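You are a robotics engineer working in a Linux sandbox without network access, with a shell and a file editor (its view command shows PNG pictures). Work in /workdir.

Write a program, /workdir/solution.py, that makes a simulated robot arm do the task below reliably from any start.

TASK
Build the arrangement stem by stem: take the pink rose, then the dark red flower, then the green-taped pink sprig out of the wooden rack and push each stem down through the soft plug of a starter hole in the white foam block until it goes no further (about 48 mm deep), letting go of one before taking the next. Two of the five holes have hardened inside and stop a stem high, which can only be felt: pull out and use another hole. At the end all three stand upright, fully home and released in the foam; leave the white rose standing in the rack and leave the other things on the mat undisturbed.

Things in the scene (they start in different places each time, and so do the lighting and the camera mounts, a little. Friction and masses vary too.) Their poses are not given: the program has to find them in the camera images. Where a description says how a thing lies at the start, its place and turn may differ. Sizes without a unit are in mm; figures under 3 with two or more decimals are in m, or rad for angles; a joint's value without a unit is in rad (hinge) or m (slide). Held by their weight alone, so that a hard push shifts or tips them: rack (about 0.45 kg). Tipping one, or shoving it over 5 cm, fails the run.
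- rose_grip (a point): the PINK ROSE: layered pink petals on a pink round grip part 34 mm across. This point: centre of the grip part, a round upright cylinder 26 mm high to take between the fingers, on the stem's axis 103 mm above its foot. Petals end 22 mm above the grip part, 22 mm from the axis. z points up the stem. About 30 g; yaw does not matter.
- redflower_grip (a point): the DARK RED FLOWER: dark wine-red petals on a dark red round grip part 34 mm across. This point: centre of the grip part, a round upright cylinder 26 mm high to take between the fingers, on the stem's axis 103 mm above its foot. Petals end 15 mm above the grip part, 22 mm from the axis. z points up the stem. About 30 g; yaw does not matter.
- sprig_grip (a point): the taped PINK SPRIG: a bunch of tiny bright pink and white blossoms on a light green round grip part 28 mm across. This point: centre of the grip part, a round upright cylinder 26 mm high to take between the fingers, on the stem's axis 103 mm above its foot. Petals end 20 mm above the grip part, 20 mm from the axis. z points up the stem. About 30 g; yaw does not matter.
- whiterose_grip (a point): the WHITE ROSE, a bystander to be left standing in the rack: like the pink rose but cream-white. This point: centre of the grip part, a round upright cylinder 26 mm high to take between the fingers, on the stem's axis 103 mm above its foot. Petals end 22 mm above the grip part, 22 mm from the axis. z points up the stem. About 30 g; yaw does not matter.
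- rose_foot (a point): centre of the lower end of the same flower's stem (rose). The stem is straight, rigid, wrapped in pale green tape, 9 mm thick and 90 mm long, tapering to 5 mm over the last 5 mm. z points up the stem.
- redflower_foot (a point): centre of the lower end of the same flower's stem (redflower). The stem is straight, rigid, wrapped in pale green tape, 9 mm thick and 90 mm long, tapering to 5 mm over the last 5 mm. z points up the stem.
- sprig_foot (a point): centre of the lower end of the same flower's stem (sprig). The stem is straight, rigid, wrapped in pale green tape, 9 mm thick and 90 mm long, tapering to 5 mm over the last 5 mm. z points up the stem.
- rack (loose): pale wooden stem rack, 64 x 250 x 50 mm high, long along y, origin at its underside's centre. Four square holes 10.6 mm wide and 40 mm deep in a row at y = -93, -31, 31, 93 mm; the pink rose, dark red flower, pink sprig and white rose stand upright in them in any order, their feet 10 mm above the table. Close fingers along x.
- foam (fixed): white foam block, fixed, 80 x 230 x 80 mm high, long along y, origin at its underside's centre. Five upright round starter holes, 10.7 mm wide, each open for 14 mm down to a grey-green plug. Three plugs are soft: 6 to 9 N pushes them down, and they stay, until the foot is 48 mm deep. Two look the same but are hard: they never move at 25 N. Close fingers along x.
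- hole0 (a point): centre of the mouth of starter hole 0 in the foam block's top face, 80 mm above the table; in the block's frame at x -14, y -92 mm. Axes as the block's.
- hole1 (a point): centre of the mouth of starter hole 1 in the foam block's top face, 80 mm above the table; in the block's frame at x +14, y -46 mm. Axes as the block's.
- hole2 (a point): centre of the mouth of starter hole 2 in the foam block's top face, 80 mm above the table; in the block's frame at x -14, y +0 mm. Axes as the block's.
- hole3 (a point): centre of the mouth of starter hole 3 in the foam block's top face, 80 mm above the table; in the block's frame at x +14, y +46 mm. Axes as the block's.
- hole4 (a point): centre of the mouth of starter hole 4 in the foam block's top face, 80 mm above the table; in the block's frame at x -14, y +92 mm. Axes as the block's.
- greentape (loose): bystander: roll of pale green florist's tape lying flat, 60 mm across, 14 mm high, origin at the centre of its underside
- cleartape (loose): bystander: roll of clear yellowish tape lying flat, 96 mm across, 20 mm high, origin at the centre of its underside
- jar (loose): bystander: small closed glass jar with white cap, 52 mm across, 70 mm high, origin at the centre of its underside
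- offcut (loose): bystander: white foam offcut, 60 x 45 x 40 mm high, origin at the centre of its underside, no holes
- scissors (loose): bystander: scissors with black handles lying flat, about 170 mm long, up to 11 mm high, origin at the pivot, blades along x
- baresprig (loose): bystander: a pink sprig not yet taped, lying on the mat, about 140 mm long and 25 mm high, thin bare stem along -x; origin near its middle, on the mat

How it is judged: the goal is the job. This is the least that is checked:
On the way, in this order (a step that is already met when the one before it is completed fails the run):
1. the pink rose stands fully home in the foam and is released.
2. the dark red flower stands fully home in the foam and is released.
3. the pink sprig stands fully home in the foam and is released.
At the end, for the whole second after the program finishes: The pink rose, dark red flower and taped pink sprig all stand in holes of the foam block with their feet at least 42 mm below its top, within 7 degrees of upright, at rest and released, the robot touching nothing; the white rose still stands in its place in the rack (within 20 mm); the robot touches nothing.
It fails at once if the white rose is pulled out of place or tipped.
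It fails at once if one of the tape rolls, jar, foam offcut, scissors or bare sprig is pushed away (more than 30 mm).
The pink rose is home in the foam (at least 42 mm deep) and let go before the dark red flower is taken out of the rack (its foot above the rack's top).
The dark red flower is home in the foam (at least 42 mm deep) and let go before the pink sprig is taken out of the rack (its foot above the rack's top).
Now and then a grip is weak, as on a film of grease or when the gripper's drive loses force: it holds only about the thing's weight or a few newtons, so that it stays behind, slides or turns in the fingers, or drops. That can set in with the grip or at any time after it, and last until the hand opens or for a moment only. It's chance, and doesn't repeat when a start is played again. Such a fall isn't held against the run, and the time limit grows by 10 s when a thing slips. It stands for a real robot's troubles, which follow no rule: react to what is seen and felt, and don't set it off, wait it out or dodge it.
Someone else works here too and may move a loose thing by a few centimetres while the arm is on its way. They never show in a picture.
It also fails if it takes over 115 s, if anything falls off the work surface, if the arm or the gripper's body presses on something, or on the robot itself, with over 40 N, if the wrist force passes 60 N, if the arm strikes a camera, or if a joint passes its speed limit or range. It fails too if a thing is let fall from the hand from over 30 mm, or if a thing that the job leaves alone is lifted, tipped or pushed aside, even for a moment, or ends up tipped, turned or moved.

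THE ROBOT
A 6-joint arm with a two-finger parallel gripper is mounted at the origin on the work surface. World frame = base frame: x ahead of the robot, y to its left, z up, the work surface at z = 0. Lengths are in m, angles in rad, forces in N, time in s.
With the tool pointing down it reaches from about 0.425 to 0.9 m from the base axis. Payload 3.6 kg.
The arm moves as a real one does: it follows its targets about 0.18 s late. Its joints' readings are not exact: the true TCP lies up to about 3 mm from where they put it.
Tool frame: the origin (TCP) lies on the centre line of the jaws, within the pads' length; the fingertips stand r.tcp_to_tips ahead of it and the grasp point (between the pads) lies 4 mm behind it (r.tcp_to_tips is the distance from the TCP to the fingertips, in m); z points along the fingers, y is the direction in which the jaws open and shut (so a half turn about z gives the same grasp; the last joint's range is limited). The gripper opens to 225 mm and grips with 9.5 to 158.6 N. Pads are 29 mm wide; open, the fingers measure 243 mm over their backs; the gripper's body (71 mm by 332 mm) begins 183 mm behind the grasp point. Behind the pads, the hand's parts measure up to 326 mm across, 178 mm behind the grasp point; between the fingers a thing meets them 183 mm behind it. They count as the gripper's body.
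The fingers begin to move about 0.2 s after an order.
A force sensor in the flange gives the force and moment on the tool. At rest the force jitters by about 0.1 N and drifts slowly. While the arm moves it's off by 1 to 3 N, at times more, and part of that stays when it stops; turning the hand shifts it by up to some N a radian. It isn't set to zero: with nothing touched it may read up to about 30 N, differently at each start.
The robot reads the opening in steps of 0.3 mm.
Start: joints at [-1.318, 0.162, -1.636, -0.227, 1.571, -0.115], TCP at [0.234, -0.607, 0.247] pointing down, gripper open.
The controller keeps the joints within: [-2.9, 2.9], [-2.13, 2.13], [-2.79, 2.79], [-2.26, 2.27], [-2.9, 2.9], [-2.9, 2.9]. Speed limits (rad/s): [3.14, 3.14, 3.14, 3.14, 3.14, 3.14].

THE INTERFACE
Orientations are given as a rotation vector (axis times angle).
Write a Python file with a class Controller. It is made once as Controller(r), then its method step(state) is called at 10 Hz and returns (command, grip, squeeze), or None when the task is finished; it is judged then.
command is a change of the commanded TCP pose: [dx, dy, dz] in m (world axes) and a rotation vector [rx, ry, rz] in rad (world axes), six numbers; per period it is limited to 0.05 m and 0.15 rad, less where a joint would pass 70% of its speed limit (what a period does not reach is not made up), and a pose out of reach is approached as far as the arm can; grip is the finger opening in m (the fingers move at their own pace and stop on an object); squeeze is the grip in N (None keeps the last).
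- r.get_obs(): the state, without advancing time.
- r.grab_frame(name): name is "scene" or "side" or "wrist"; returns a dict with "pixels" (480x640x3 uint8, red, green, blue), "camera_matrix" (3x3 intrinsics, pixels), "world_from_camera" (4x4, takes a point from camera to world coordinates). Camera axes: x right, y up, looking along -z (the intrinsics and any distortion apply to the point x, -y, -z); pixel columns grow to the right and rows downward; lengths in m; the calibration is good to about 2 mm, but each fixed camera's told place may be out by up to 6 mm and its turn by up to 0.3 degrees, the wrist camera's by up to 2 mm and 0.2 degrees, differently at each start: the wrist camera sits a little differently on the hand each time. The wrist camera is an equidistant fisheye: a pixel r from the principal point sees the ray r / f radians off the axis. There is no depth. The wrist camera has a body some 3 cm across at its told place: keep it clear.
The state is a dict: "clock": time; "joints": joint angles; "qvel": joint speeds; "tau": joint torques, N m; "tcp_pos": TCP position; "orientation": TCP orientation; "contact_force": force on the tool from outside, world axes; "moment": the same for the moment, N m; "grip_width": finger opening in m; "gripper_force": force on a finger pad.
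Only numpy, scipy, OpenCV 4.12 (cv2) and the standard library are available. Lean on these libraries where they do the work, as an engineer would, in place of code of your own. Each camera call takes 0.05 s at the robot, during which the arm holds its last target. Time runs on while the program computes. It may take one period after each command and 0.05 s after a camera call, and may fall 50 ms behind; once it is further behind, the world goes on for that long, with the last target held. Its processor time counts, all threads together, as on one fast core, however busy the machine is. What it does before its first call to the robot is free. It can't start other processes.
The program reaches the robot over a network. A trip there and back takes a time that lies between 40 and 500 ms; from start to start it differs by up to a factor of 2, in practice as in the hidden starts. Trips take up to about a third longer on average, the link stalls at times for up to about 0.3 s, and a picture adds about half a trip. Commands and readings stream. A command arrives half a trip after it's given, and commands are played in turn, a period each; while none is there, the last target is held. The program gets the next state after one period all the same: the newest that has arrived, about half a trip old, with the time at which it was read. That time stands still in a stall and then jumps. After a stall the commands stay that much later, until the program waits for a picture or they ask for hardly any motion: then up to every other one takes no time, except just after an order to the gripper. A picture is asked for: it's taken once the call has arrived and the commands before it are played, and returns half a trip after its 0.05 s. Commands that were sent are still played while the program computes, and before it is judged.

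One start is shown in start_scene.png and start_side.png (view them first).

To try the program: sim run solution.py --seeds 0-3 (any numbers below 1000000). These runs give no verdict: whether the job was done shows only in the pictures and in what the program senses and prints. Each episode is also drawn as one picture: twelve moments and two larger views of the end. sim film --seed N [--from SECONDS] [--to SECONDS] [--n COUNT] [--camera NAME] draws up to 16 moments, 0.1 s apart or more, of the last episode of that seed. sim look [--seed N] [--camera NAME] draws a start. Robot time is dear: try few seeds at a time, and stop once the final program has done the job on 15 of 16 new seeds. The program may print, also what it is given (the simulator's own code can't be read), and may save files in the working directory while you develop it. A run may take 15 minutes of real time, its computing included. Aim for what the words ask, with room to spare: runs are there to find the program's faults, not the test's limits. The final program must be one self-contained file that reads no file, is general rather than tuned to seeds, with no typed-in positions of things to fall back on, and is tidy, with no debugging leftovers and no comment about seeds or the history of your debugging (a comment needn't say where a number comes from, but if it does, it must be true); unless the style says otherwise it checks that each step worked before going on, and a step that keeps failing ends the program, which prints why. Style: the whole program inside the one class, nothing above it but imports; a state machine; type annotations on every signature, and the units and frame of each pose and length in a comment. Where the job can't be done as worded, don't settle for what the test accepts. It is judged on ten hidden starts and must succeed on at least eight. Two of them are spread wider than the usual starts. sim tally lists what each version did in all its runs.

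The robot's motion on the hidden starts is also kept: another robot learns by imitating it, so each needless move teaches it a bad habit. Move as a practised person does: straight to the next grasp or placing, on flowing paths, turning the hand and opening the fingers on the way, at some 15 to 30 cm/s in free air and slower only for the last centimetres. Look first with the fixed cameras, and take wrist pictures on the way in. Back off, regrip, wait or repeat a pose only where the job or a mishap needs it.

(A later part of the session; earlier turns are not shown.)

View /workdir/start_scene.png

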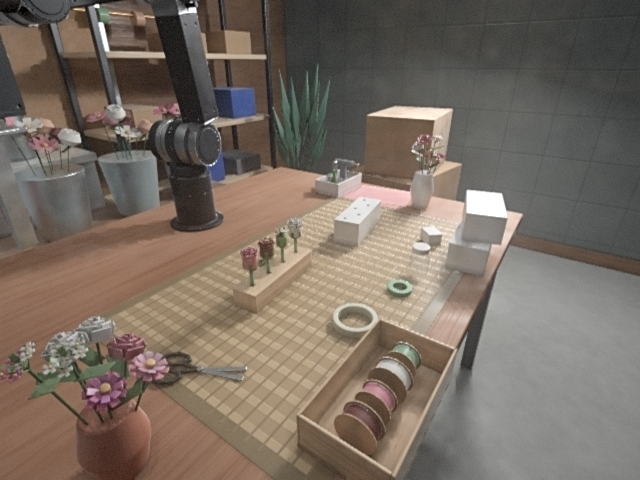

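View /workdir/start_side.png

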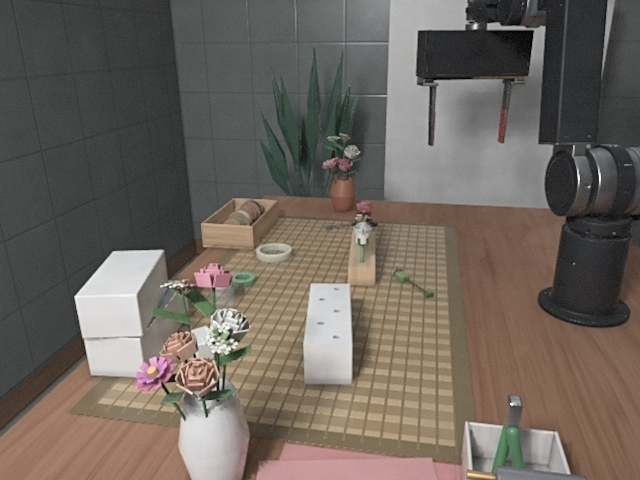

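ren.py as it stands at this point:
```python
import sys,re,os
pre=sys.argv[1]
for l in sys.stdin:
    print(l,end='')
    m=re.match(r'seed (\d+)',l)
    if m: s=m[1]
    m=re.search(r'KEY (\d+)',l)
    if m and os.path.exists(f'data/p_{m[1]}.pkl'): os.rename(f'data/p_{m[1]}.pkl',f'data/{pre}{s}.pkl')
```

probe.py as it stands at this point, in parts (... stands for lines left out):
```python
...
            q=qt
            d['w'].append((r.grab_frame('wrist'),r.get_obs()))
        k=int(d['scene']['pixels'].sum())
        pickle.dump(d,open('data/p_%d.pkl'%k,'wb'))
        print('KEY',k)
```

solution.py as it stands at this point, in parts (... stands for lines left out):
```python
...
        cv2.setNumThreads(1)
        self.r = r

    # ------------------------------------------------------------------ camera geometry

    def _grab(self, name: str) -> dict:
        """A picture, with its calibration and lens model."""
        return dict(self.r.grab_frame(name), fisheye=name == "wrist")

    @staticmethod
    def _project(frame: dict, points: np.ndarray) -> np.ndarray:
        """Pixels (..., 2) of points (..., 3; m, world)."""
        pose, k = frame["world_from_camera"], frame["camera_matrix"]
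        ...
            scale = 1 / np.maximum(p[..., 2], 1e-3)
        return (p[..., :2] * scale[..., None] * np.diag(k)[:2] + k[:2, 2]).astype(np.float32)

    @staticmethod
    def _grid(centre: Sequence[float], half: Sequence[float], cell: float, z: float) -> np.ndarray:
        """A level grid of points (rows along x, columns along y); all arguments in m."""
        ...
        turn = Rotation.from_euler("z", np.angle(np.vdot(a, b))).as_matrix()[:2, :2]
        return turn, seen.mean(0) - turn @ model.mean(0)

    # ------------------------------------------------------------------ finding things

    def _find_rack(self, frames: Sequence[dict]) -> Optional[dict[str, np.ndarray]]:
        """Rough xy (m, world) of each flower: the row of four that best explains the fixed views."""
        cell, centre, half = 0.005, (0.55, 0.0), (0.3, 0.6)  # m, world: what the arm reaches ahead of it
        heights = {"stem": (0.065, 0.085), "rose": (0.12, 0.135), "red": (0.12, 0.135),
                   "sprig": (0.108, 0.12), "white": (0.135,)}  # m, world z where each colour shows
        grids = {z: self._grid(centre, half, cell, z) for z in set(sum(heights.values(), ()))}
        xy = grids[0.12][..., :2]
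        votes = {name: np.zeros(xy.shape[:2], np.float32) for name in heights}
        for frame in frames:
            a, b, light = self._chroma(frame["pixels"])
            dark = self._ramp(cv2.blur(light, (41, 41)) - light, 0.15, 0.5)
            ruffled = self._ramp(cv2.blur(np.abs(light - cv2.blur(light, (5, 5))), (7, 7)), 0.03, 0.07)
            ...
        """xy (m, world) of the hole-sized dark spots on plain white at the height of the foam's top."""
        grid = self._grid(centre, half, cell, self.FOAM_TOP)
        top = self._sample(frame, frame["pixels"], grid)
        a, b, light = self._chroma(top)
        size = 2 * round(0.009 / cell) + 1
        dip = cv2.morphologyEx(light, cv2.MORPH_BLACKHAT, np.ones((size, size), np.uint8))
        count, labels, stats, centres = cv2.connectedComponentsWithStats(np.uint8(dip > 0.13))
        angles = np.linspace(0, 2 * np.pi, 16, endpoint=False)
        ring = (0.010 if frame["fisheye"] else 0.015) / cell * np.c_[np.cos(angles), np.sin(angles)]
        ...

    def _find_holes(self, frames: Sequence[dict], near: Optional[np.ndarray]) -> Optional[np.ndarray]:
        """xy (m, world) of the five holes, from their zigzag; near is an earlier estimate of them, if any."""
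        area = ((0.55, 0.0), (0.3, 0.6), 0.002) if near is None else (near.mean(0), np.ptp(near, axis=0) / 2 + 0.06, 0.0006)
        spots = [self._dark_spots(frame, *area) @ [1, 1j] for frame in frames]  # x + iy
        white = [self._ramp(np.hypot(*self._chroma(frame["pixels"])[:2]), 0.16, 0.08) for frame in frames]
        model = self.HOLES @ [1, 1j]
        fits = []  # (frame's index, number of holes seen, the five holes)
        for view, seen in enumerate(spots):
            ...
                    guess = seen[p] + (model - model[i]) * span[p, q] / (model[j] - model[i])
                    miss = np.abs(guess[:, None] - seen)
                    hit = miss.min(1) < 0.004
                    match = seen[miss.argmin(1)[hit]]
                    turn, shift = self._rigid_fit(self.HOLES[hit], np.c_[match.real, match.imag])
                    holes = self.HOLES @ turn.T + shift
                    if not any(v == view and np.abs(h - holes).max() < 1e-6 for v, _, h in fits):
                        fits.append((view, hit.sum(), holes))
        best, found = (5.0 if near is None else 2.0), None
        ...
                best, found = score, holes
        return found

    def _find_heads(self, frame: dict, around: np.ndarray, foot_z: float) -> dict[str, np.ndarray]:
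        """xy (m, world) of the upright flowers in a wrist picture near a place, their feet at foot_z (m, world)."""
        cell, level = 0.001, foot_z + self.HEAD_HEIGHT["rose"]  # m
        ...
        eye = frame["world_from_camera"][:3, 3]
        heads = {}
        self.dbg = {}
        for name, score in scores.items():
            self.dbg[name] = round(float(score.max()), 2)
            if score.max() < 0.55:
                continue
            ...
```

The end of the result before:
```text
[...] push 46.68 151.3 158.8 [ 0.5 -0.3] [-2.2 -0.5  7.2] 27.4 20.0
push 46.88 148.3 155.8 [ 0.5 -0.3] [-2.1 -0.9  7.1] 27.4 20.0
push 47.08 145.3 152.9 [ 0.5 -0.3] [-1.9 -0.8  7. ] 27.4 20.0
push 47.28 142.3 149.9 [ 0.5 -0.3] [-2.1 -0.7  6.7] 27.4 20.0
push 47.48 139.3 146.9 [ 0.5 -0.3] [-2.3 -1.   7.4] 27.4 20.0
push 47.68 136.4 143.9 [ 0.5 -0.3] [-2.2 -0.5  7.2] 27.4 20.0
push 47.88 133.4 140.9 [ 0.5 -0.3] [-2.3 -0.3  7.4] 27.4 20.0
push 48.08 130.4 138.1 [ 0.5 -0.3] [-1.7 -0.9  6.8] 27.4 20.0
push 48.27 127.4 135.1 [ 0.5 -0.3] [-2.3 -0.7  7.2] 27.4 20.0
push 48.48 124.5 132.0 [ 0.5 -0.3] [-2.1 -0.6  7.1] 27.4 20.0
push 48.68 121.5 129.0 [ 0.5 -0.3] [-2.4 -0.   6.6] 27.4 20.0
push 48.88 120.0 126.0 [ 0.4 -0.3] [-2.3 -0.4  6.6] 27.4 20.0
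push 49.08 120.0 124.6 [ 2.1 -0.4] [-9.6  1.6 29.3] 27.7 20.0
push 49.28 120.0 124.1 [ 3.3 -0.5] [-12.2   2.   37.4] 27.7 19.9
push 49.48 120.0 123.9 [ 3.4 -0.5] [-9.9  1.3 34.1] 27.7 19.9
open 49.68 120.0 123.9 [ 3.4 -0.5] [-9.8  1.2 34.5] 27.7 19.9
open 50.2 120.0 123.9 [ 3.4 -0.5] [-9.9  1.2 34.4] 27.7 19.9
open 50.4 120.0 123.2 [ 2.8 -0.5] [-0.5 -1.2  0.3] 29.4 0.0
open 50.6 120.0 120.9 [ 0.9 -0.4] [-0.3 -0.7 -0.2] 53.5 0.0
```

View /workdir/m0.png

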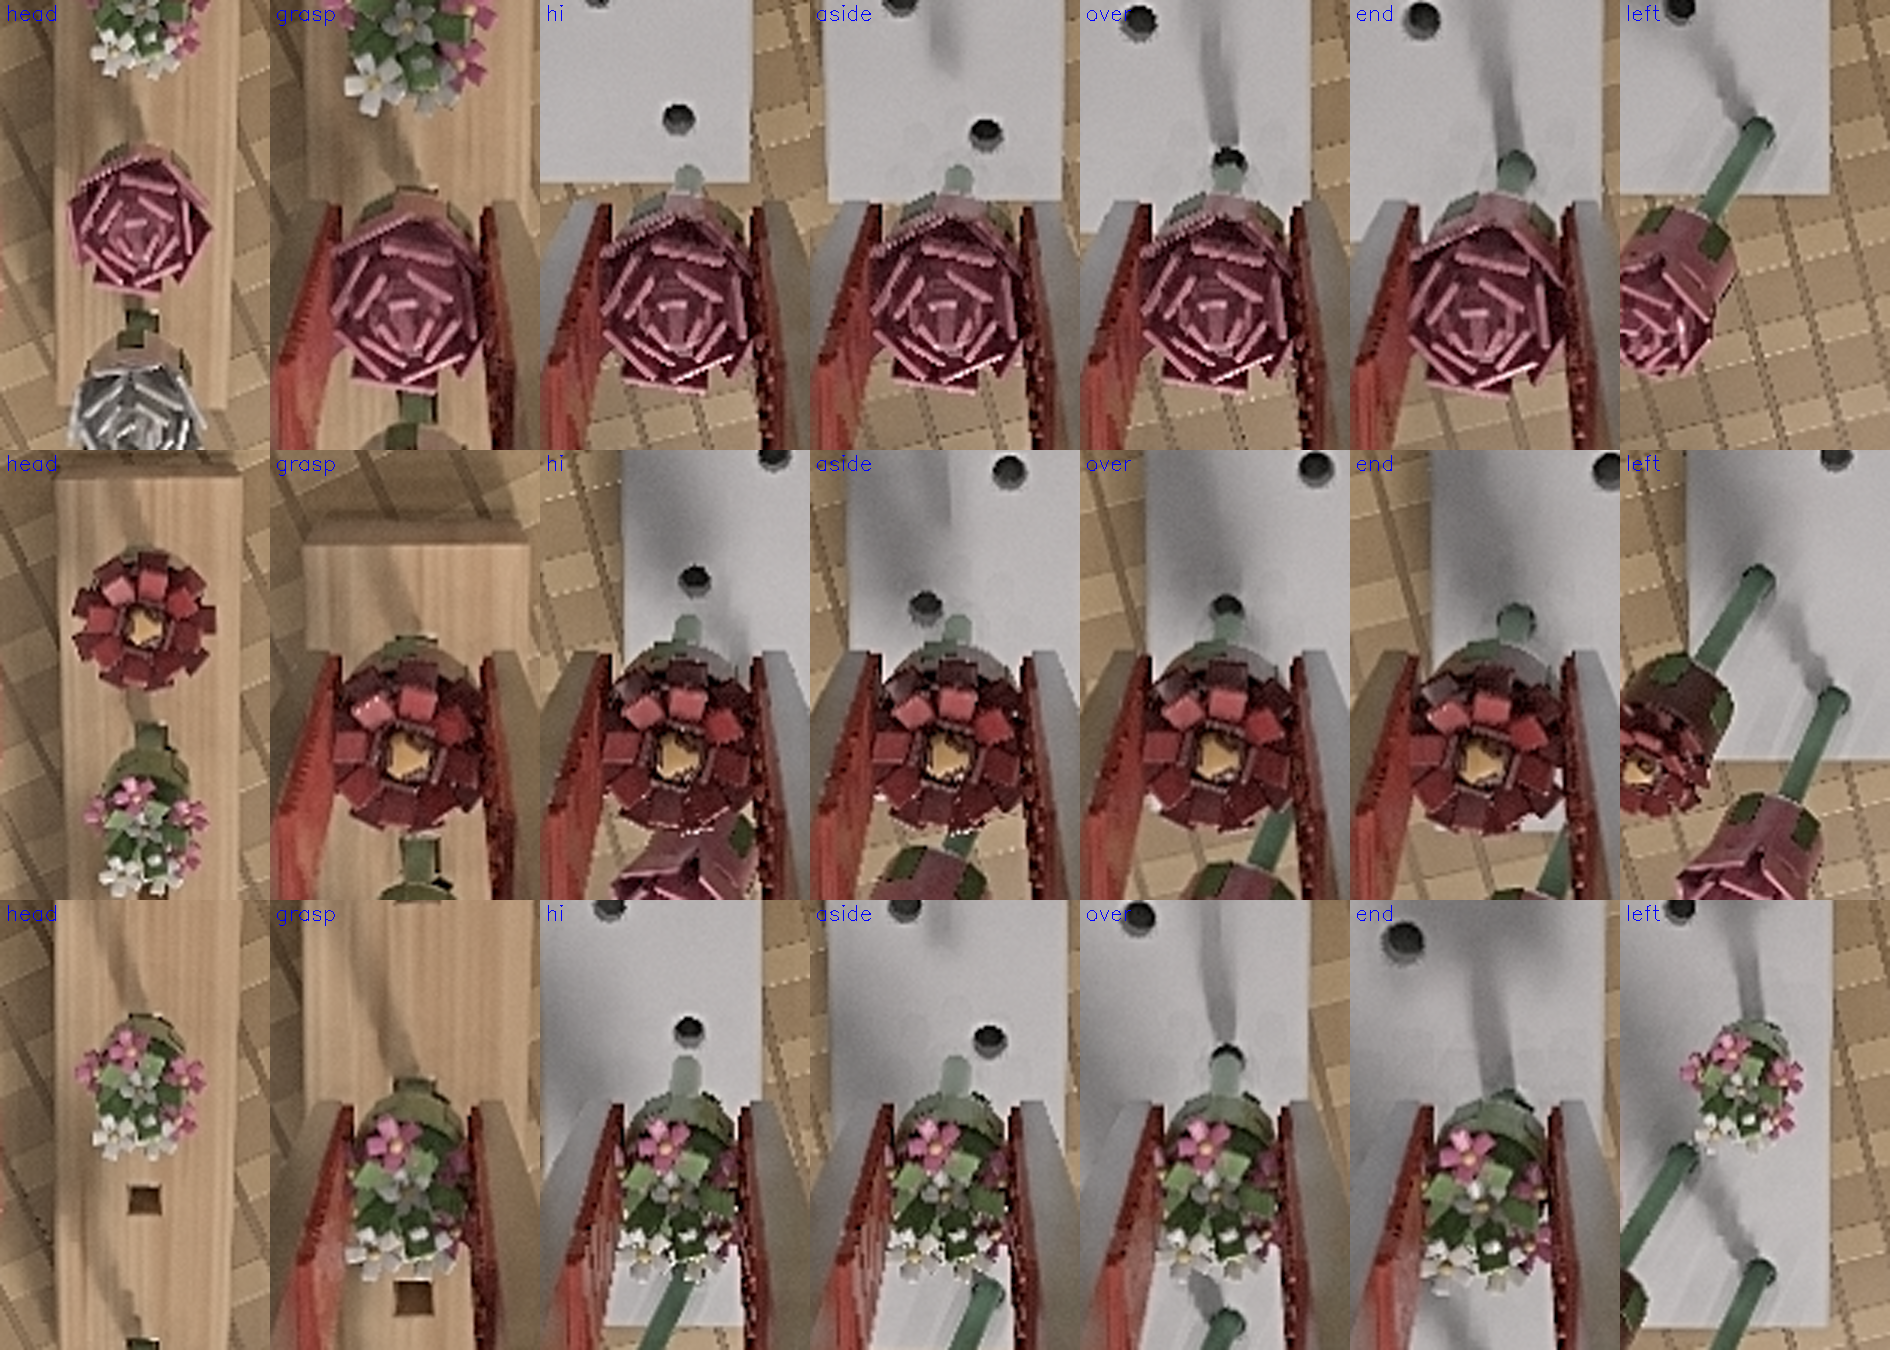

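```bash
cd /workdir; cat > solution.py <<'E'
from itertools import combinations, permutations, product
from typing import Any, Callable, Generator, Optional, Sequence

import cv2
import numpy as np
from scipy.spatial.transform import Rotation


class Controller:
    """Moves three flowers from their rack into the soft holes of a foam block.

    A state machine: each state is a generator that yields one command a period and returns the next state's name.
    Lengths are in m, angles in rad, forces in N and times in s. "World" is the base frame. "Tool" is the TCP frame:
    z along the fingers, y across the jaws, x towards the wrist camera. The hand's attitude is a yaw (the heading of
    tool x about world z) and a pitch (about tool y, 0 with the fingers pointing down).
    """

    Command = tuple[np.ndarray, float, float]
    State = Generator[Command, None, str]
    Motion = Generator[Command, None, bool]

    ORDER = ("rose", "red", "sprig")
    FLOWERS = ORDER + ("white",)
    GRIP_WIDTH = {"rose": 0.034, "red": 0.034, "sprig": 0.028}  # m, across the grip part
    HEAD_HEIGHT = {"rose": 0.130, "red": 0.126, "sprig": 0.126, "white": 0.130}  # m, foot to widest petals
    GRIP_HEIGHT = 0.103  # m, foot to the grip part's centre
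    RACK_FLOOR = 0.010  # m, world z of a foot in the rack
    RACK_PITCH = 0.062  # m between the rack's holes
    FOAM_TOP = 0.080  # m, world z
    HOLES = np.array([-0.014 - 0.092j, 0.014 - 0.046j, -0.014, 0.014 + 0.046j, -0.014 + 0.092j])  # m, block x + iy
    PLUG_DEPTH = 0.014  # m below the foam's top
    HOME_DEPTH = 0.048  # m below the foam's top
    WORKSPACE = ((0.55, 0.0), (0.3, 0.6))  # m, world xy: centre and half sides of what the arm reaches ahead of it
    INNER_REACH = 0.43  # m from the base axis

    PERIOD = 0.1  # s
    SPEED = 0.28  # m/s in free air
    TURN_SPEED = 0.9  # rad/s
    PUSH_SPEED = 0.035  # m/s
    OPENING = 0.070  # m between the pads on the way to a flower
    BITE = 0.012  # m, how far the TCP passes the grip part's centre, so that the pads cover all of it
    HOVER = 0.195  # m, world z of the TCP with the fingertips clear above any standing flower
    SQUEEZE = 20.0  # N
    STOP_FORCE = 16.0  # N: well over what moves a soft plug
    SLIP_FORCE = 4.0  # N: too little to move a soft plug
    TRIES = 5  # mishaps of one kind with one flower that end the program

    def __init__(self, r: Any) -> None:
        cv2.setNumThreads(1)
        self.r = r
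        self.obs = r.get_obs()
        self.states = {"survey": self._survey, "approach": self._approach, "grasp": self._grasp,
                       "carry": self._carry, "aim": self._aim, "push": self._push, "regrip": self._regrip,
                       "pull_out": self._pull_out, "release": self._release, "search": self._search}
        self.state = "survey"
        self.activity = self._survey()

        tool = self._measured_pose()
        self.position = tool[:3, 3].copy()  # m, world: the commanded TCP
        self.yaw, self.pitch = float(np.arctan2(tool[1, 0], tool[0, 0])), 0.0  # rad: the commanded attitude
        self.opening = self.OPENING  # m
        self.tool_from_camera = np.eye(4)  # m: the wrist camera's pose in the tool frame
        self.free_force = self.obs["contact_force"]  # N, world: the reading with nothing touched

        self.todo = list(self.ORDER)
        self.mishaps: dict[tuple[str, str], int] = {}
        self.racked: dict[str, np.ndarray] = {}  # m, world xy of the flowers in the rack
        self.rack_yaw = 0.0  # rad, world: the hand's yaw at the rack
        self.holes = np.zeros((5, 2))  # m, world xy of the foam's holes
        self.holes_exact = False  # whether the wrist camera has seen them yet
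        self.foam_yaw = 0.0  # rad, world: the hand's yaw at the foam
        self.untried: list[int] = []  # holes neither filled nor found hard, the next first
        self.head = np.zeros(3)  # m, tool: the held flower's head
        self.foot = np.zeros(3)  # m, tool: the held flower's foot
        self.foot_sure = False  # whether the foot is known well enough to enter a hole without feeling for it
        self.head_patch = np.zeros((1, 1, 3), np.uint8)  # how the head looked when it was gripped

    def step(self, state: dict) -> Optional[Command]:
        """Runs the current state for one period, going on to the next state when it ends."""
        self.obs = state
        while self.state in self.states:
            try:
                return next(self.activity)
            except StopIteration as end:
                self.state = end.value
                if self.state in self.states:
                    self.activity = self.states[self.state]()
        return None

    # ------------------------------------------------------------------ states

    def _survey(self) -> State:
        """Finds the rack and the foam with the fixed cameras."""
        frames = [self._grab("scene"), self._grab("side")]
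        racked, holes = self._find_rack(frames), self._find_holes(frames, None)
        if racked is None or holes is None:
            yield from self._hold(0.2)
            return self._retry("the fixed cameras don't show the rack and the foam", "survey")
        self.tool_from_camera = np.linalg.inv(self._measured_pose()) @ self._grab("wrist")["world_from_camera"]
        self.racked, self.rack_yaw = racked, self._yaw_along(racked["rose"], racked["white"])
        self._adopt_holes(holes)
        return "approach"

    def _approach(self) -> State:
        """Goes over the next flower and finds it exactly, wherever the rack now stands."""
        name = self.todo[0]
        rise = [np.r_[self.position[:2], self.HOVER + 0.01]] if self.position[2] < self.HOVER - 0.005 else []
        yield from self._travel(rise + [np.r_[self.racked[name], self.HOVER]], self.rack_yaw, 0.0, 0.04, (0.08, 0.12))
        seen = self._find_heads(self._grab("wrist"), self.racked)
        if name not in seen:
            return self._retry("it isn't where it stood in the rack", "search")
        shift = seen[name] - self.racked[name]  # m, world
        moved = {n: xy + shift for n, xy in self.racked.items()}
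        self.racked = {n: seen[n] if n in seen and np.linalg.norm(seen[n] - xy) < 0.04 else xy for n, xy in moved.items()}
        if np.linalg.norm(shift) > 0.015:
            return self._retry("it keeps turning up somewhere else", "approach")
        return "grasp"

    def _grasp(self) -> State:
        """Lowers the open fingers round the grip part and closes them."""
        xy = self.racked[self.todo[0]]
        self.free_force = self.obs["contact_force"]
        path = [np.r_[xy, self.HOVER - 0.03], np.r_[xy, self.RACK_FLOOR + self.GRIP_HEIGHT - self.BITE]]
        if not (yield from self._travel(path, blend=0.015, ends=(0.12, 0.06), alarm=self._bumped)):
            return self._retry("the fingers meet something on the way down", "approach")
        if not (yield from self._close()):
            self.opening = self.OPENING
            yield from self._hold(0.4)
            return self._retry("the fingers miss its grip part", "approach")
        self._note_grip(np.r_[self.obs["tcp_pos"][:2], self.RACK_FLOOR], np.array([0.0, 0.0, 1.0]))
        return "carry"

    def _carry(self) -> State:
        """Lifts the stem clear and takes it to the foam, over any flower that stands in the way."""
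        start, goal = self.position.copy(), self._aiming_position()
        line = np.linspace(start[:2], goal[:2], 60)
        in_the_way = any(np.linalg.norm(line - xy, axis=1).min() < 0.055 for n, xy in self.racked.items() if n != self.todo[0])
        height = goal[2] + (0.06 if in_the_way else 0.015)  # m, world z of the TCP
        path = [np.r_[start[:2], height], np.r_[goal[:2], height], goal]
        if not (yield from self._travel(path, self.foam_yaw, 0.0, 0.065, (0.015, 0.08), self._lost)):
            return self._retry("it slips out of the fingers", "search")
        return "aim"

    def _aim(self) -> State:
        """Finds the foot and the hole in one picture, so that the camera's errors cancel, and lines them up."""
        frame = self._grab("wrist")
        if self._lost():
            return self._retry("it slips out of the fingers", "search")
        if not self.holes_exact:
            holes = self._find_holes([frame], self.holes)
            if holes is None:
                yield from self._travel([self.position + self._attitude(self.yaw, 0.0).apply([-0.02, 0, -0.02])])
                return self._retry("the wrist camera doesn't show the foam's holes", "aim")
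            self._adopt_holes(holes)
            self.holes_exact = True
        for spot in self._dark_spots(frame, self._hole(), (0.03, 0.03), 0.0005):
            if np.linalg.norm(spot - self._hole()) < 0.003:
                self.holes[self.untried[0]] = (spot + self._hole()) / 2
        slide = self._track_head(frame)
        self.foot_sure = self._track_foot(frame) and abs(slide) < 0.004
        pitch = self._upright_pitch()
        path = [self._position_for_foot(np.r_[self._hole(), self.FOAM_TOP + gap], pitch) for gap in (0.012, 0.004)]
        yield from self._travel(path, self.foam_yaw, pitch, 0.004, (0.08, 0.025), halt=False)
        return "push"

    def _push(self) -> State:
        """Pushes the stem in until it stops, and tells from the depth what stopped it."""
        stopped = yield from self._press()
        depth = self._depth(self.obs["tcp_pos"])
        yield self._command(np.r_[self.position[:2], self.obs["tcp_pos"][2]], self.yaw, self.pitch)
        frame = self._grab("wrist")
        if self._lost():
            return self._retry("it slips out of the fingers", "search")
        depth -= self._track_head(frame)
        if depth < self.PLUG_DEPTH / 2:
            return self._retry("the stem misses the hole", "pull_out")
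        if not stopped:
            return self._retry("it slides in the fingers when pushed", "regrip")
        if depth > self.HOME_DEPTH - 0.008:
            return "release"
        if depth > self.PLUG_DEPTH + 0.010:
            return self._retry("the stem jams part of the way in", "regrip")
        print(f"hole {self.untried.pop(0)} is hard")
        if len(self.untried) < len(self.todo):
            print("giving up: too few soft holes are left")
            return "failed"
        return "pull_out"

    def _regrip(self) -> State:
        """Takes a fresh grip while the hole holds the stem, briskly, before the flower can lean away."""
        foot = np.r_[self._hole(), self.FOAM_TOP - self._depth(self.obs["tcp_pos"])]  # m, world
        self.opening = self.GRIP_WIDTH[self.todo[0]] + 0.012
        yield from self._hold(0.1)
        ridden_up = self.GRIP_HEIGHT - self.BITE - np.linalg.norm(self.foot)  # m along the stem
        for _ in range(2):
            yield self._command(self.position + [0, 0, max(ridden_up, 0) / 2], self.yaw, self.pitch)
        if not (yield from self._close()):
            return self._retry("it slips out of the fingers", "search")
        self._track_head(self._grab("wrist"))
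        self.foot = (np.linalg.inv(self._measured_pose()) @ np.r_[foot, 1])[:3]
        pitch = self._upright_pitch()
        yield from self._travel([self._position_for_foot(foot, pitch)], pitch=pitch, ends=(0.02, 0.02))
        return "push"

    def _pull_out(self) -> State:
        """Draws the stem straight out and moves on to the hole that is to be tried next."""
        goal = self._aiming_position()
        if not (yield from self._travel([np.r_[self.position[:2], goal[2]], goal], ends=(0.02, 0.08), alarm=self._lost)):
            return self._retry("it slips out of the fingers", "search")
        return "aim"

    def _release(self) -> State:
        """Lets go of a flower that is home; after the last one, lifts the hand clear."""
        self.opening = self.OPENING
        for _ in range(20):
            yield from self._hold(self.PERIOD)
            if self.obs["grip_width"] > self.GRIP_WIDTH[self.todo[0]] + 0.002:
                break
        else:
            return self._retry("the fingers don't open", "release")
        name = self.todo.pop(0)
        self.racked.pop(name, None)
        print(f"{name} is home in hole {self.untried.pop(0)}")
        if self.todo:
            return "approach"
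        yield from self._travel([np.r_[self.position[:2], self.HOVER + 0.02]], ends=(0.08, 0.12))
        return "done"

    def _search(self) -> State:
        self.opening = self.OPENING
        yield from self._travel([np.r_[self.obs["tcp_pos"][:2], 0.3]])
        for n in ("scene", "side", "wrist"):
            self._grab(n)
        return "failed"

    def _retry(self, mishap: str, then: str) -> str:
        """The state that deals with a mishap, or the end of the program if it has happened too often."""
        key = (self.todo[0], mishap)
        self.mishaps[key] = self.mishaps.get(key, 0) + 1
        again = self.mishaps[key] < self.TRIES
        print(f"{'trying again' if again else 'giving up'} with {self.todo[0]}: {mishap}")
        return then if again else "failed"

    # ------------------------------------------------------------------ poses

    @staticmethod
    def _attitude(yaw: float, pitch: float) -> Rotation:
        """The rotation from the tool frame to the world."""
        return Rotation.from_euler("ZXY", [yaw, np.pi, pitch])

    def _measured_pose(self) -> np.ndarray:
        """World from tool (4x4, m) at the latest reading."""
        pose = np.eye(4)
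        pose[:3, :3], pose[:3, 3] = Rotation.from_rotvec(self.obs["orientation"]).as_matrix(), self.obs["tcp_pos"]
        return pose

    @staticmethod
    def _yaw_along(a: np.ndarray, b: np.ndarray) -> float:
        """The yaw that closes the jaws across the row through a and b (m, world xy), camera on the robot's right."""
        yaw = np.arctan2(*(b - a)[::-1]) % np.pi - np.pi
        bearing = max(np.arctan2(a[1], a[0]), np.arctan2(b[1], b[0]))
        return float(max(yaw, bearing - 2.85))  # keeps the last joint within its range

    def _adopt_holes(self, holes: np.ndarray) -> None:
        """Plans to fill the holes (m, world xy) from the far end, so that planted flowers never hide the next."""
        self.holes, self.foam_yaw = holes, self._yaw_along(holes[0], holes[4])
        self.untried = np.argsort(holes @ [np.cos(self.foam_yaw), np.sin(self.foam_yaw)]).tolist()

    def _hole(self) -> np.ndarray:
        """The hole being tried (m, world xy)."""
        return self.holes[self.untried[0]]

    def _upright_pitch(self) -> float:
        """The pitch that stands the held stem upright; a lean within the holes' play needs none."""
        lean = float(np.arctan2(*(self.foot - self.head)[[0, 2]]))
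        return -lean if abs(lean + self.pitch) > 0.035 else self.pitch

    def _position_for_foot(self, foot: np.ndarray, pitch: float) -> np.ndarray:
        """The TCP position at the foam that puts the held foot at a point (both m, world)."""
        return foot - self._attitude(self.foam_yaw, pitch).apply(self.foot)

    def _aiming_position(self) -> np.ndarray:
        """The TCP position (m, world) from which the foot is seen beside its hole, against plain foam."""
        along, across, _ = self._attitude(self.foam_yaw, 0.0).as_matrix().T[:, :2]
        inwards = np.sign((self.holes.mean(0) - self._hole()) @ across)
        foot = np.r_[self._hole() + 0.017 * inwards * across + 0.006 * along, self.FOAM_TOP + 0.035]
        return self._position_for_foot(foot, self._upright_pitch())

    def _depth(self, tcp: np.ndarray) -> float:
        """How far (m) the held foot is below the foam's top with the TCP at a position (m, world)."""
        return float(self.FOAM_TOP - tcp[2] - self._attitude(self.yaw, self.pitch).apply(self.foot)[2])

    # ------------------------------------------------------------------ motion and touch

    def _command(self, position: np.ndarray, yaw: float, pitch: float) -> Command:
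        """One period's command that takes the commanded pose to a position (m, world) and an attitude."""
        turn = self._attitude(yaw, pitch) * self._attitude(self.yaw, self.pitch).inv()
        change = np.r_[position - self.position, turn.as_rotvec()]
        self.position, self.yaw, self.pitch = position, yaw, pitch
        return change, self.opening, self.SQUEEZE

    def _hold(self, seconds: float) -> Generator[Command, None, None]:
        """Keeps the arm still while the fingers move."""
        for _ in range(round(seconds / self.PERIOD)):
            yield self._command(self.position, self.yaw, self.pitch)

    def _rounded_path(self, points: Sequence[np.ndarray], blend: float) -> np.ndarray:
        """Close-set points (m, world) from here by way of the given ones, each corner rounded over blend (m)."""
        corners = [self.position, *points]
        t = np.linspace(0, 1, 60)[1:, None]
        path = [self.position[None]]
        for before, corner, after in zip(corners, corners[1:], corners[2:] + corners[-1:]):
            into, out = (corner + leg * min(share, blend / (np.linalg.norm(leg) + 1e-9))
                         for leg, share in ((path[-1][-1] - corner, 1.0), (after - corner, 0.6)))
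            path += [path[-1][-1] * (1 - t) + into * t, into * (1 - t) ** 2 + 2 * corner * t * (1 - t) + out * t ** 2]
        path = np.vstack(path)
        radius = np.linalg.norm(path[:, :2], axis=1, keepdims=True)
        path[:, :2] *= np.maximum(1, min(self.INNER_REACH, radius[0, 0], radius[-1, 0]) / radius)
        return path

    def _travel(self, points: Sequence[np.ndarray], yaw: Optional[float] = None, pitch: Optional[float] = None,
                blend: float = 0.025, ends: tuple[float, float] = (0.08, 0.08),
                alarm: Optional[Callable[[], bool]] = None, halt: bool = True) -> Motion:
        """One flowing move by way of points (m, world), turning on the way; False if the alarm broke it off.

        ends are the speeds (m/s) near the start and the goal; without halt, the move runs on into the next one.
        """
        path = self._rounded_path(points, blend)
        arc = np.r_[0, np.cumsum(np.linalg.norm(np.diff(path, axis=0), axis=1) + 1e-8)]  # m along the path
        s = arc[-1] * (1 - np.cos(np.linspace(0, np.pi, 300))) / 2
        gone = (s[1:] + s[:-1]) / 2
        left = arc[-1] - gone
        speed = np.minimum.reduce([np.full_like(gone, self.SPEED), ends[0] + 4 * gone, ends[1] + 4 * left,
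                                   np.sqrt(1.6 * gone), np.sqrt(1.6 * left) + (0 if halt else self.SPEED)])
        times = np.r_[0, np.cumsum(np.diff(s) / speed)]
        start = np.array([self.yaw, self.pitch])
        turn = np.array([self.yaw if yaw is None else yaw, self.pitch if pitch is None else pitch]) - start
        # A move that begins straight up is drawing clear of something: the hand turns only after that.
        lifted = np.interp(arc[np.argmax(np.linalg.norm(path[:, :2] - path[0, :2], axis=1) > 1e-4)], s, times)
        lifted = min(lifted, 0.6 * times[-1])
        stretch = max(1.0, 1.5 * np.linalg.norm(turn) / self.TURN_SPEED / (times[-1] - lifted))
        times += (stretch - 1) * np.maximum(times - lifted, 0)
        for time in np.linspace(0, times[-1], max(round(times[-1] / self.PERIOD), 1) + 1)[1:]:
            if alarm is not None and alarm():
                return False
            here = np.interp(time, times, s)
            share = np.clip((time - lifted) / (times[-1] - lifted), 0, 1)
            yield self._command(np.array([np.interp(here, arc, axis) for axis in path.T]),
                                *(start + turn * share ** 2 * (3 - 2 * share)))
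        return True

    def _close(self) -> Motion:
        """Closes the fingers; True if they stop on the grip part."""
        self.opening = self.GRIP_WIDTH[self.todo[0]] - 0.012
        yield from self._hold(0.5)
        for _ in range(20):
            if self.obs["grip_width"] < self.opening + 0.002:
                break
            if self.obs["gripper_force"] > 0 and not self._lost():
                return True
            yield from self._hold(self.PERIOD)
        return not self._lost()

    def _press(self) -> Motion:
        """Lowers the held stem; True once it meets a firm stop, False if it only slides in the fingers.

        The readings come late, so wherever a stop may come the command leads the arm by no more than the few
        millimetres that its give turns into a safe force.
        """
        free = [self.obs["contact_force"][2]]  # N: readings from before the plug
        stops = np.array([self.PLUG_DEPTH, self.HOME_DEPTH])  # m below the foam's top
        floor = self.FOAM_TOP + self.r.tcp_to_tips + 0.004  # m, world z of the TCP with the fingertips just clear
        lead, slid, firm = 0.005, 0.0, 0  # m, m, readings
        clock, last = self.obs["clock"], self._depth(self.obs["tcp_pos"])
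        for _ in range(120):
            depth = self._depth(self.obs["tcp_pos"])
            force = self.obs["contact_force"][2] - np.median(free)
            if self.obs["clock"] > clock:
                if depth < self.PLUG_DEPTH - 0.003 and force < 3:
                    free.append(self.obs["contact_force"][2])
                firm = firm + 1 if force > self.STOP_FORCE else 0
                slid = slid + depth - last if depth > self.PLUG_DEPTH + 0.002 and force < self.SLIP_FORCE else 0.0
                if depth - last < 0.0002 and self.SLIP_FORCE < force < self.STOP_FORCE + 2:
                    lead = min(lead + 0.0002, 0.010)
                clock, last = self.obs["clock"], depth
            if firm >= 2 or force > 1.5 * self.STOP_FORCE:
                return True
            if slid > 0.008 or depth > self.HOME_DEPTH + 0.012 or self.obs["tcp_pos"][2] < floor + 0.002 or self._lost():
                return False
            ahead = stops[stops > depth - 0.0025]
            wary = slid > 0 or len(ahead) == 0 or (not self.foot_sure and force < self.SLIP_FORCE)
            limit = lead + (depth if wary else max(depth, ahead[0]))
            advance = np.clip(limit - self._depth(self.position), 0, self.PUSH_SPEED * self.PERIOD)
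            yield self._command(np.r_[self.position[:2], max(self.position[2] - advance, floor)], self.yaw, self.pitch)
        return False

    def _lost(self) -> bool:
        """Whether the fingers' opening shows that they aren't on the grip part."""
        return abs(self.obs["grip_width"] - self.GRIP_WIDTH[self.todo[0]]) > 0.004

    def _bumped(self) -> bool:
        """Whether the hand presses on something."""
        return bool(np.linalg.norm(self.obs["contact_force"] - self.free_force) > 12)

    # ------------------------------------------------------------------ watching the held flower

    def _tool_view(self, frame: dict, image: np.ndarray, centre: np.ndarray, half: Sequence[float], cell: float) -> np.ndarray:
        """A wrist image redrawn square-on to the fingers, round a centre (m, tool); half sides and cell in m."""
        return self._sample(dict(frame, world_from_camera=self.tool_from_camera), image,
                            self._grid(centre[:2], half, cell, centre[2]))

    def _note_grip(self, foot: np.ndarray, axis: np.ndarray) -> None:
        """Records how the flower just gripped sits in the hand, from its foot (m, world) and its stem's direction."""
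        to_tool = np.linalg.inv(self._measured_pose())[:3]
        self.foot = to_tool @ np.r_[foot, 1]
        self.head = to_tool @ np.r_[foot + axis * self.HEAD_HEIGHT[self.todo[0]], 1]
        frame = self._grab("wrist")
        self.head_patch = self._tool_view(frame, frame["pixels"], self.head, (0.017, 0.012), 0.0005)

    def _track_head(self, frame: dict) -> float:
        """Follows the head by its place and size in the picture; returns how far (m) it has slid up in the fingers."""
        cell, reach = 0.0005, np.array([0.02, 0.002])  # m, tool xy
        best, shift = 0.5, np.zeros(3)
        for rise in np.arange(-0.036, 0.046, 0.001):
            view = self._tool_view(frame, frame["pixels"], self.head - [0, 0, rise], reach + (0.017, 0.012), cell)
            _, score, _, (col, row) = cv2.minMaxLoc(cv2.matchTemplate(view, self.head_patch, cv2.TM_CCOEFF_NORMED))
            sideways = row * cell - reach[0]
            score -= 4 * abs(sideways)  # a slide along the stem is likelier than one across it
            if score > best:
                best, shift = score, np.array([sideways, 0, -rise])
        self.dbg = (round(best, 2), shift * 1e3)
        up = (self.head - self.foot) / np.linalg.norm(self.head - self.foot)
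        if np.linalg.norm(shift) < 0.0025:
            return 0.0
        self.head, self.foot = self.head + shift, self.foot + up * (shift @ up)
        return float(shift @ up)

    def _track_foot(self, frame: dict) -> bool:
        """Finds the stem's round green end where it shows past the head; False if it doesn't show."""
        cell, reach = 0.00025, np.array([0.02, 0.005])  # m, tool xy
        green = np.float32(frame["pixels"]) @ np.float32([-0.6, 1, -0.4])  # nil on foam, shadow and mat alike
        up = (self.head - self.foot) / np.linalg.norm(self.head - self.foot)
        shoulder = (self.foot + 0.005 * up) * [1, 0, 1]  # m, tool: where the taper ends, between the pads
        view = self._tool_view(frame, green, shoulder + [0.003, 0, 0], reach + (0.005, 0.008), cell)
        x, y, _ = np.moveaxis(self._grid((0.003, 0.0), (0.005, 0.008), cell, 0.0), -1, 0)
        end = np.float32(self._ramp(np.hypot(np.maximum(x, 0), y), 0.0057, 0.0033))
        match = cv2.matchTemplate(view, end, cv2.TM_CCOEFF_NORMED)
        contrast = cv2.matchTemplate(view, end, cv2.TM_CCOEFF) / (end.var() * end.size)
        _, score, _, (col, row) = cv2.minMaxLoc(match * (contrast > 3))
        self.dbg = (round(score, 2), round(float(contrast[row, col]), 1))
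        if score < 0.7:
            return False
        self.foot = shoulder - 0.005 * up + np.r_[np.array([row, col]) * cell - reach, 0]
        return True

E
python3 - <<'E'
p=open('/workdir/percep.py').read()
p=p[p.index("    # ------------------------------------------------------------------ camera geometry"):]
def rep(a,b):
    global p
    assert a in p,a
    p=p.replace(a,b)
def cut(a,b,new=''):
    global p
    i=p.index(a);j=p.index(b,i);p=p[:i]+new+p[j:]
rep('''        """A picture, with its calibration and lens model."""
        return dict(self.r.grab_frame(name), fisheye=name == "wrist")''','''        """A picture, with its calibration and lens model; the readings are brought up to date with it."""
        frame = dict(self.r.grab_frame(name), fisheye=name == "wrist")
        self.obs = self.r.get_obs()
        return frame''')
cut("    @staticmethod\n    def _rigid_fit","    # ------------------------------------------------------------------ finding")
rep("cell, centre, half = 0.005, (0.55, 0.0), (0.3, 0.6)  # m, world: what the arm reaches ahead of it","cell = 0.005  # m")
rep("{z: self._grid(centre, half, cell, z)","{z: self._grid(*self.WORKSPACE, cell, z)")
rep("dip > 0.13","dip > (0.25 if frame[\"fisheye\"] else 0.13)")
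rep("((0.55, 0.0), (0.3, 0.6), 0.002)","(*self.WORKSPACE, 0.002)")
rep("model = self.HOLES @ [1, 1j]","model = self.HOLES")
cut("                    match = seen[miss","                    if not any",'''                    fitted = np.polyval(np.polyfit(model[hit], seen[miss.argmin(1)[hit]], 1), model)
                    holes = np.c_[fitted.real, fitted.imag]
''')
cut("    def _find_heads","        a, b, light",'''    def _find_heads(self, frame: dict, expected: dict[str, np.ndarray]) -> dict[str, np.ndarray]:
        """Where a wrist picture shows the flowers that are expected in the rack (both m, world xy)."""
        foot_z = self.RACK_FLOOR
        cell, level = 0.001, foot_z + self.HEAD_HEIGHT["rose"]  # m; m, world z
        grid = self._grid(np.mean(list(expected.values()), 0), (0.16, 0.21), cell, level)
''')
cut("        for name, score in scores.items():\n            self.dbg","            window =",'''        for name, xy in expected.items():
            score = scores[name] - 2 * np.linalg.norm(grid[..., :2] - xy, axis=-1)
            row, col = np.unravel_index(score.argmax(), score.shape)
            self.dbg[name] = [round(float(v), 2) for v in (score.max(), np.median(a[row-12:row+12,col-12:col+12]), np.median(b[row-12:row+12,col-12:col+12]))]
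            if score[row, col] < 0.35:
                continue
''')
open('/workdir/solution.py','a').write(p)
E
cat > devtail.py <<'E'

Base=Controller
class Controller(Base):
    def __init__(s,r):
        np.set_printoptions(precision=1,suppress=True,linewidth=170)
        s.log=[];s.w=[];s.prev=None;s.dbg=None
        super().__init__(r)
    def _grab(s,n):
        f=super()._grab(n); s.w.append((s.state,n,f,s.obs,s.todo[:],s.head.copy(),s.foot.copy())); return f
    def _track_head(s,f):
        v=super()._track_head(f); print('   head',s.dbg,'depth %.1f'%(1e3*s._depth(s.obs['tcp_pos']))); return v
    def _track_foot(s,f):
        v=super()._track_foot(f); print('   foot',s.dbg,s.foot*1e3); f['foot']=s.foot.copy(); f['hole']=s._hole().copy(); return v
    def _find_heads(s,f,e):
        v=super()._find_heads(f,e); print('   heads',s.dbg,{n:(1e3*(v[n]-e[n])).round().tolist() for n in v}); return v
    def step(s,st):
        try: c=super().step(st)
        except Exception:
            import traceback; print(traceback.format_exc()); c=None
        if s.state!=s.prev: print('%.1f'%st['clock'],s.state,end=' | '); s.prev=s.state
        s.log.append((s.state,s.position.copy(),st,s._depth(st['tcp_pos'])))
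        if c is None:
            import pickle
            s._grab('side');s._grab('scene');s._grab('wrist')
            k=int(s.w[0][2]['pixels'].sum()); print('KEY',k)
            pickle.dump(dict(log=s.log,w=s.w,X=s.tool_from_camera,holes=s.holes),open('data/p_%d.pkl'%k,'wb'))
        return c
E
cat > go.sh <<'E'
cat solution.py devtail.py $2 > dev.py; sim run dev.py --seeds $1 > o.txt; python3 ren.py r < o.txt | grep -v drawn | sed 's/peaks (.*limit)//'
E
bash go.sh 0-3
```

```text
seed 0: ran (43.82 s, 1.99 s of it while the program computed)
  : {'wrist_N': 39.07, 'joint_speed': 0.43}
  printed:
    0.0 approach |    heads {'rose': [0.83, 0.49, -0.1], 'red': [0.78, 0.61, 0.02], 'sprig': [0.78, 0.01, 0.17], 'white': [0.97, 0.03, 0.05]} {'rose': [-2.0, -6.0], 'red': [-3.0, -8.0], 'sprig': [1.0, -1.0], 'white': [-1.0, -3.0]}
    3.4 grasp | 5.1 carry |    head (np.float64(0.78), array([0., 0., 4.])) depth -40.2
       foot (0.97, 6.3) [-2.1 -1.  96.1]
    8.1 aim | 9.1 push |    head (np.float64(0.77), array([-1.,  0.,  1.])) depth 49.5
    11.6 release | rose is home in hole 4
    12.4 approach |    heads {'red': [0.79, 0.63, 0.02], 'sprig': [0.79, 0.01, 0.16], 'white': [0.96, 0.03, 0.05]} {'red': [-4.0, 2.0], 'sprig': [-3.0, 2.0], 'white': [-3.0, 5.0]}
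    14.3 grasp | 16.0 carry |    head (np.float64(0.63), array([ 0.,  0., -0.])) depth -38.5
       foot (0.97, 8.5) [-4.   0.  91.9]
    18.4 aim | 19.5 push |    head (np.float64(0.65), array([-1.5,  0. ,  2. ])) depth 15.5
    hole 3 is hard
    20.7 pull_out |    head (np.float64(0.64), array([-0.5,  0. ,  1. ])) depth -36.6
       foot (0.96, 7.3) [-4.   0.  91.9]
    22.1 aim | 23.1 push |    head (np.float64(0.66), array([-1.5,  0. ,  1. ])) depth 49.9
    25.5 release | red is home in hole 2
    26.3 approach |    heads {'sprig': [0.77, 0.01, 0.19], 'white': [0.95, 0.03, 0.05]} {'sprig': [-3.0, 1.0], 'white': [-5.0, -4.0]}
    28.2 grasp | 30.4 carry |    head (np.float64(0.7), array([ 0.,  0., -0.])) depth -45.1
       foot (0.96, 6.1) [-0.1 -0.5 91.9]
    33.2 aim | 34.2 push |    head (np.float64(0.65), array([-1.,  0.,  1.])) depth 15.0
    hole 1 is hard
    35.3 pull_out |    head (np.float64(0.68), array([-0.5,  0. ,  1. ])) depth -36.8
       foot (0.96, 6.1) [-0.1 -0.8 91.9]
    36.7 aim | 37.8 push |    head (np.float64(0.67), array([-1.,  0., -0.])) depth 49.6
    40.2 release | sprig is home in hole 0
    41.7 done | KEY 94728226
seed 1: ran (48.97 s, 2.32 s of it while the program computed)
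  : {'wrist_N': 37.88, 'joint_speed': 0.23}
  printed:
    0.0 approach |    heads {'rose': [0.68, 0.47, -0.08], 'red': [-0.0, 0.22, 0.18], 'sprig': [-0.0, 0.19, 0.16], 'white': [0.96, 0.03, 0.05]} {'rose': [-2.0, -3.0], 'white': [-2.0, -7.0]}
    3.6 grasp | 5.4 carry |    head (np.float64(0.8), array([ 0.5,  0. , -2. ])) depth -42.9
       foot (0.97, 10.7) [-1.8 -1.2 92.2]
    9.1 aim | 10.2 push |    head (np.float64(0.8), array([ 0.5,  0. , -3. ])) depth 12.3
    hole 4 is hard
    11.4 pull_out |    head (np.float64(0.8), array([0., 0., 1.])) depth -34.4
       foot (0.97, 10.3) [-1.3 -2.  89.1]
    12.8 aim | 14.0 push |    head (np.float64(0.81), array([ 0.,  0., -1.])) depth 48.6
    16.4 release | rose is home in hole 3
    17.4 approach |    heads {'red': [0.68, 0.55, 0.1], 'sprig': [0.66, 0.05, 0.18], 'white': [0.92, 0.04, 0.06]} {'red': [-5.0, 3.0], 'sprig': [-4.0, 3.0], 'white': [-1.0, 10.0]}
    19.1 grasp | 21.0 carry |    head (np.float64(0.84), array([-1.,  0.,  2.])) depth -41.4
       foot (0.96, 9.6) [ 1.2  0.  92.1]
    23.4 aim | 24.5 push |    head (np.float64(0.83), array([-1.,  0., -3.])) depth 7.8
    trying again with red: the stem misses the hole
    25.3 pull_out |    head (np.float64(0.84), array([-1.,  0.,  2.])) depth -38.0
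       foot (0.97, 10.2) [-0.1  0.  89.1]
    26.6 aim | 27.7 push |    head (np.float64(0.86), array([-1.,  0.,  1.])) depth 16.9
    hole 2 is hard
    29.0 pull_out |    head (np.float64(0.86), array([-0.5,  0. , -0. ])) depth -34.9
       foot (0.96, 9.9) [-0.4 -1.2 89.1]
    30.5 aim | 31.7 push |    head (np.float64(0.85), array([ 0.,  0., -2.])) depth 51.3
    34.3 release | red is home in hole 1
    35.3 approach |    heads {'sprig': [0.72, 0.03, 0.19], 'white': [0.93, 0.04, 0.06]} {'sprig': [-3.0, 1.0], 'white': [0.0, -4.0]}
    36.9 grasp | 38.8 carry |    head (np.float64(0.87), array([ 0.,  0., -0.])) depth -42.0
       foot (0.96, 9.0) [ 0.2 -1.5 91.9]
    41.1 aim | 42.3 push |    head (np.float64(0.82), array([ 0.,  0., -1.])) depth 49.9
    44.8 release | sprig is home in hole 0
    46.5 done | KEY 99125217
seed 2: ran (45.53 s, 1.93 s of it while the program computed)
  : {'wrist_N': 44.51, 'joint_speed': 0.33}
  printed:
    0.0 approach |    heads {'rose': [0.81, 0.5, -0.11], 'red': [0.8, 0.68, 0.02], 'sprig': [0.77, 0.02, 0.17], 'white': [0.71, 0.05, 0.04]} {'rose': [-5.0, 1.0], 'red': [-4.0, 4.0], 'sprig': [-4.0, 4.0], 'white': [-7.0, -6.0]}
    3.0 grasp | 4.8 carry |    head (np.float64(0.92), array([-0.5,  0. ,  1. ])) depth -43.9
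       foot (0.97, 6.8) [-0.3  1.3 92.1]
    7.9 aim | 9.0 push |    head (np.float64(0.9), array([-2.,  0.,  3.])) depth 18.2
    hole 4 is hard
    10.1 pull_out |    head (np.float64(0.91), array([ 1.,  0., -1.])) depth -34.0
       foot (0.97, 6.7) [-1.   0.6 95.1]
    11.6 aim | 12.7 push |    head (np.float64(0.87), array([-0.5,  0. , -5. ])) depth 18.6
    hole 3 is hard
    14.2 pull_out |    head (np.float64(0.89), array([ 0.5,  0. , -1. ])) depth -36.9
       foot (0.97, 7.6) [-0.3  0.3 90.1]
    15.6 aim | 16.6 push |    head (np.float64(0.88), array([ 1.,  0., -4.])) depth 49.5
    19.6 release | rose is home in hole 2
    20.6 approach |    heads {'red': [0.82, 0.66, 0.01], 'sprig': [0.78, 0.03, 0.16], 'white': [0.01, 0.07, 0.05]} {'red': [-4.0, -1.0], 'sprig': [-4.0, -0.0]}
    22.7 grasp | 24.5 carry |    head (np.float64(0.92), array([ 0.,  0., -0.])) depth -43.8
       foot (0.97, 8.2) [-1.8  1.3 92. ]
    27.5 aim | 28.6 push |    head (np.float64(0.89), array([-0.5,  0. , -0. ])) depth 49.7
    31.1 release | red is home in hole 1
    32.1 approach |    heads {'sprig': [0.78, 0.02, 0.16], 'white': [0.04, 0.07, 0.05]} {'sprig': [0.0, 2.0]}
    33.8 grasp | 35.7 carry |    head (np.float64(0.87), array([ 0.5,  0. , -1. ])) depth -38.6
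       foot (0.97, 9.9) [-0.3  0.8 91.9]
    38.1 aim | 39.2 push |    head (np.float64(0.84), array([-0.5,  0. ,  1. ])) depth 49.8
    41.6 release | sprig is home in hole 0
    43.2 done | KEY 94215467
seed 3: ran (20.89 s, 0.63 s of it while the program computed)
  : {'wrist_N': 43.06, 'joint_speed': 0.29}
  printed:
    0.0 approach |    heads {'rose': [0.82, 0.5, -0.1], 'red': [-0.0, 0.04, -0.01], 'sprig': [-0.0, 0.11, 0.08], 'white': [0.65, 0.04, 0.04]} {'rose': [-1.0, -1.0], 'white': [-4.0, -8.0]}
    2.8 grasp | 4.6 carry |    head (np.float64(0.9), array([-0.5,  0. ,  1. ])) depth -44.1
       foot (0.97, 5.4) [-1.3  0.5 92. ]
    7.9 aim | 9.0 push |    head (np.float64(0.87), array([-1.5,  0. ,  2. ])) depth 49.6
    11.4 release | rose is home in hole 4
    12.4 approach |    heads {'red': [0.81, 0.65, 0.02], 'sprig': [0.81, 0.01, 0.16], 'white': [0.97, 0.03, 0.04]} {'red': [-1.0, 1.0], 'sprig': [-0.0, 3.0], 'white': [2.0, 9.0]}
    14.2 grasp | 15.9 carry | trying again with red: it slips out of the fingers
    17.2 search | 17.8 failed | KEY 97338934
4 run
```

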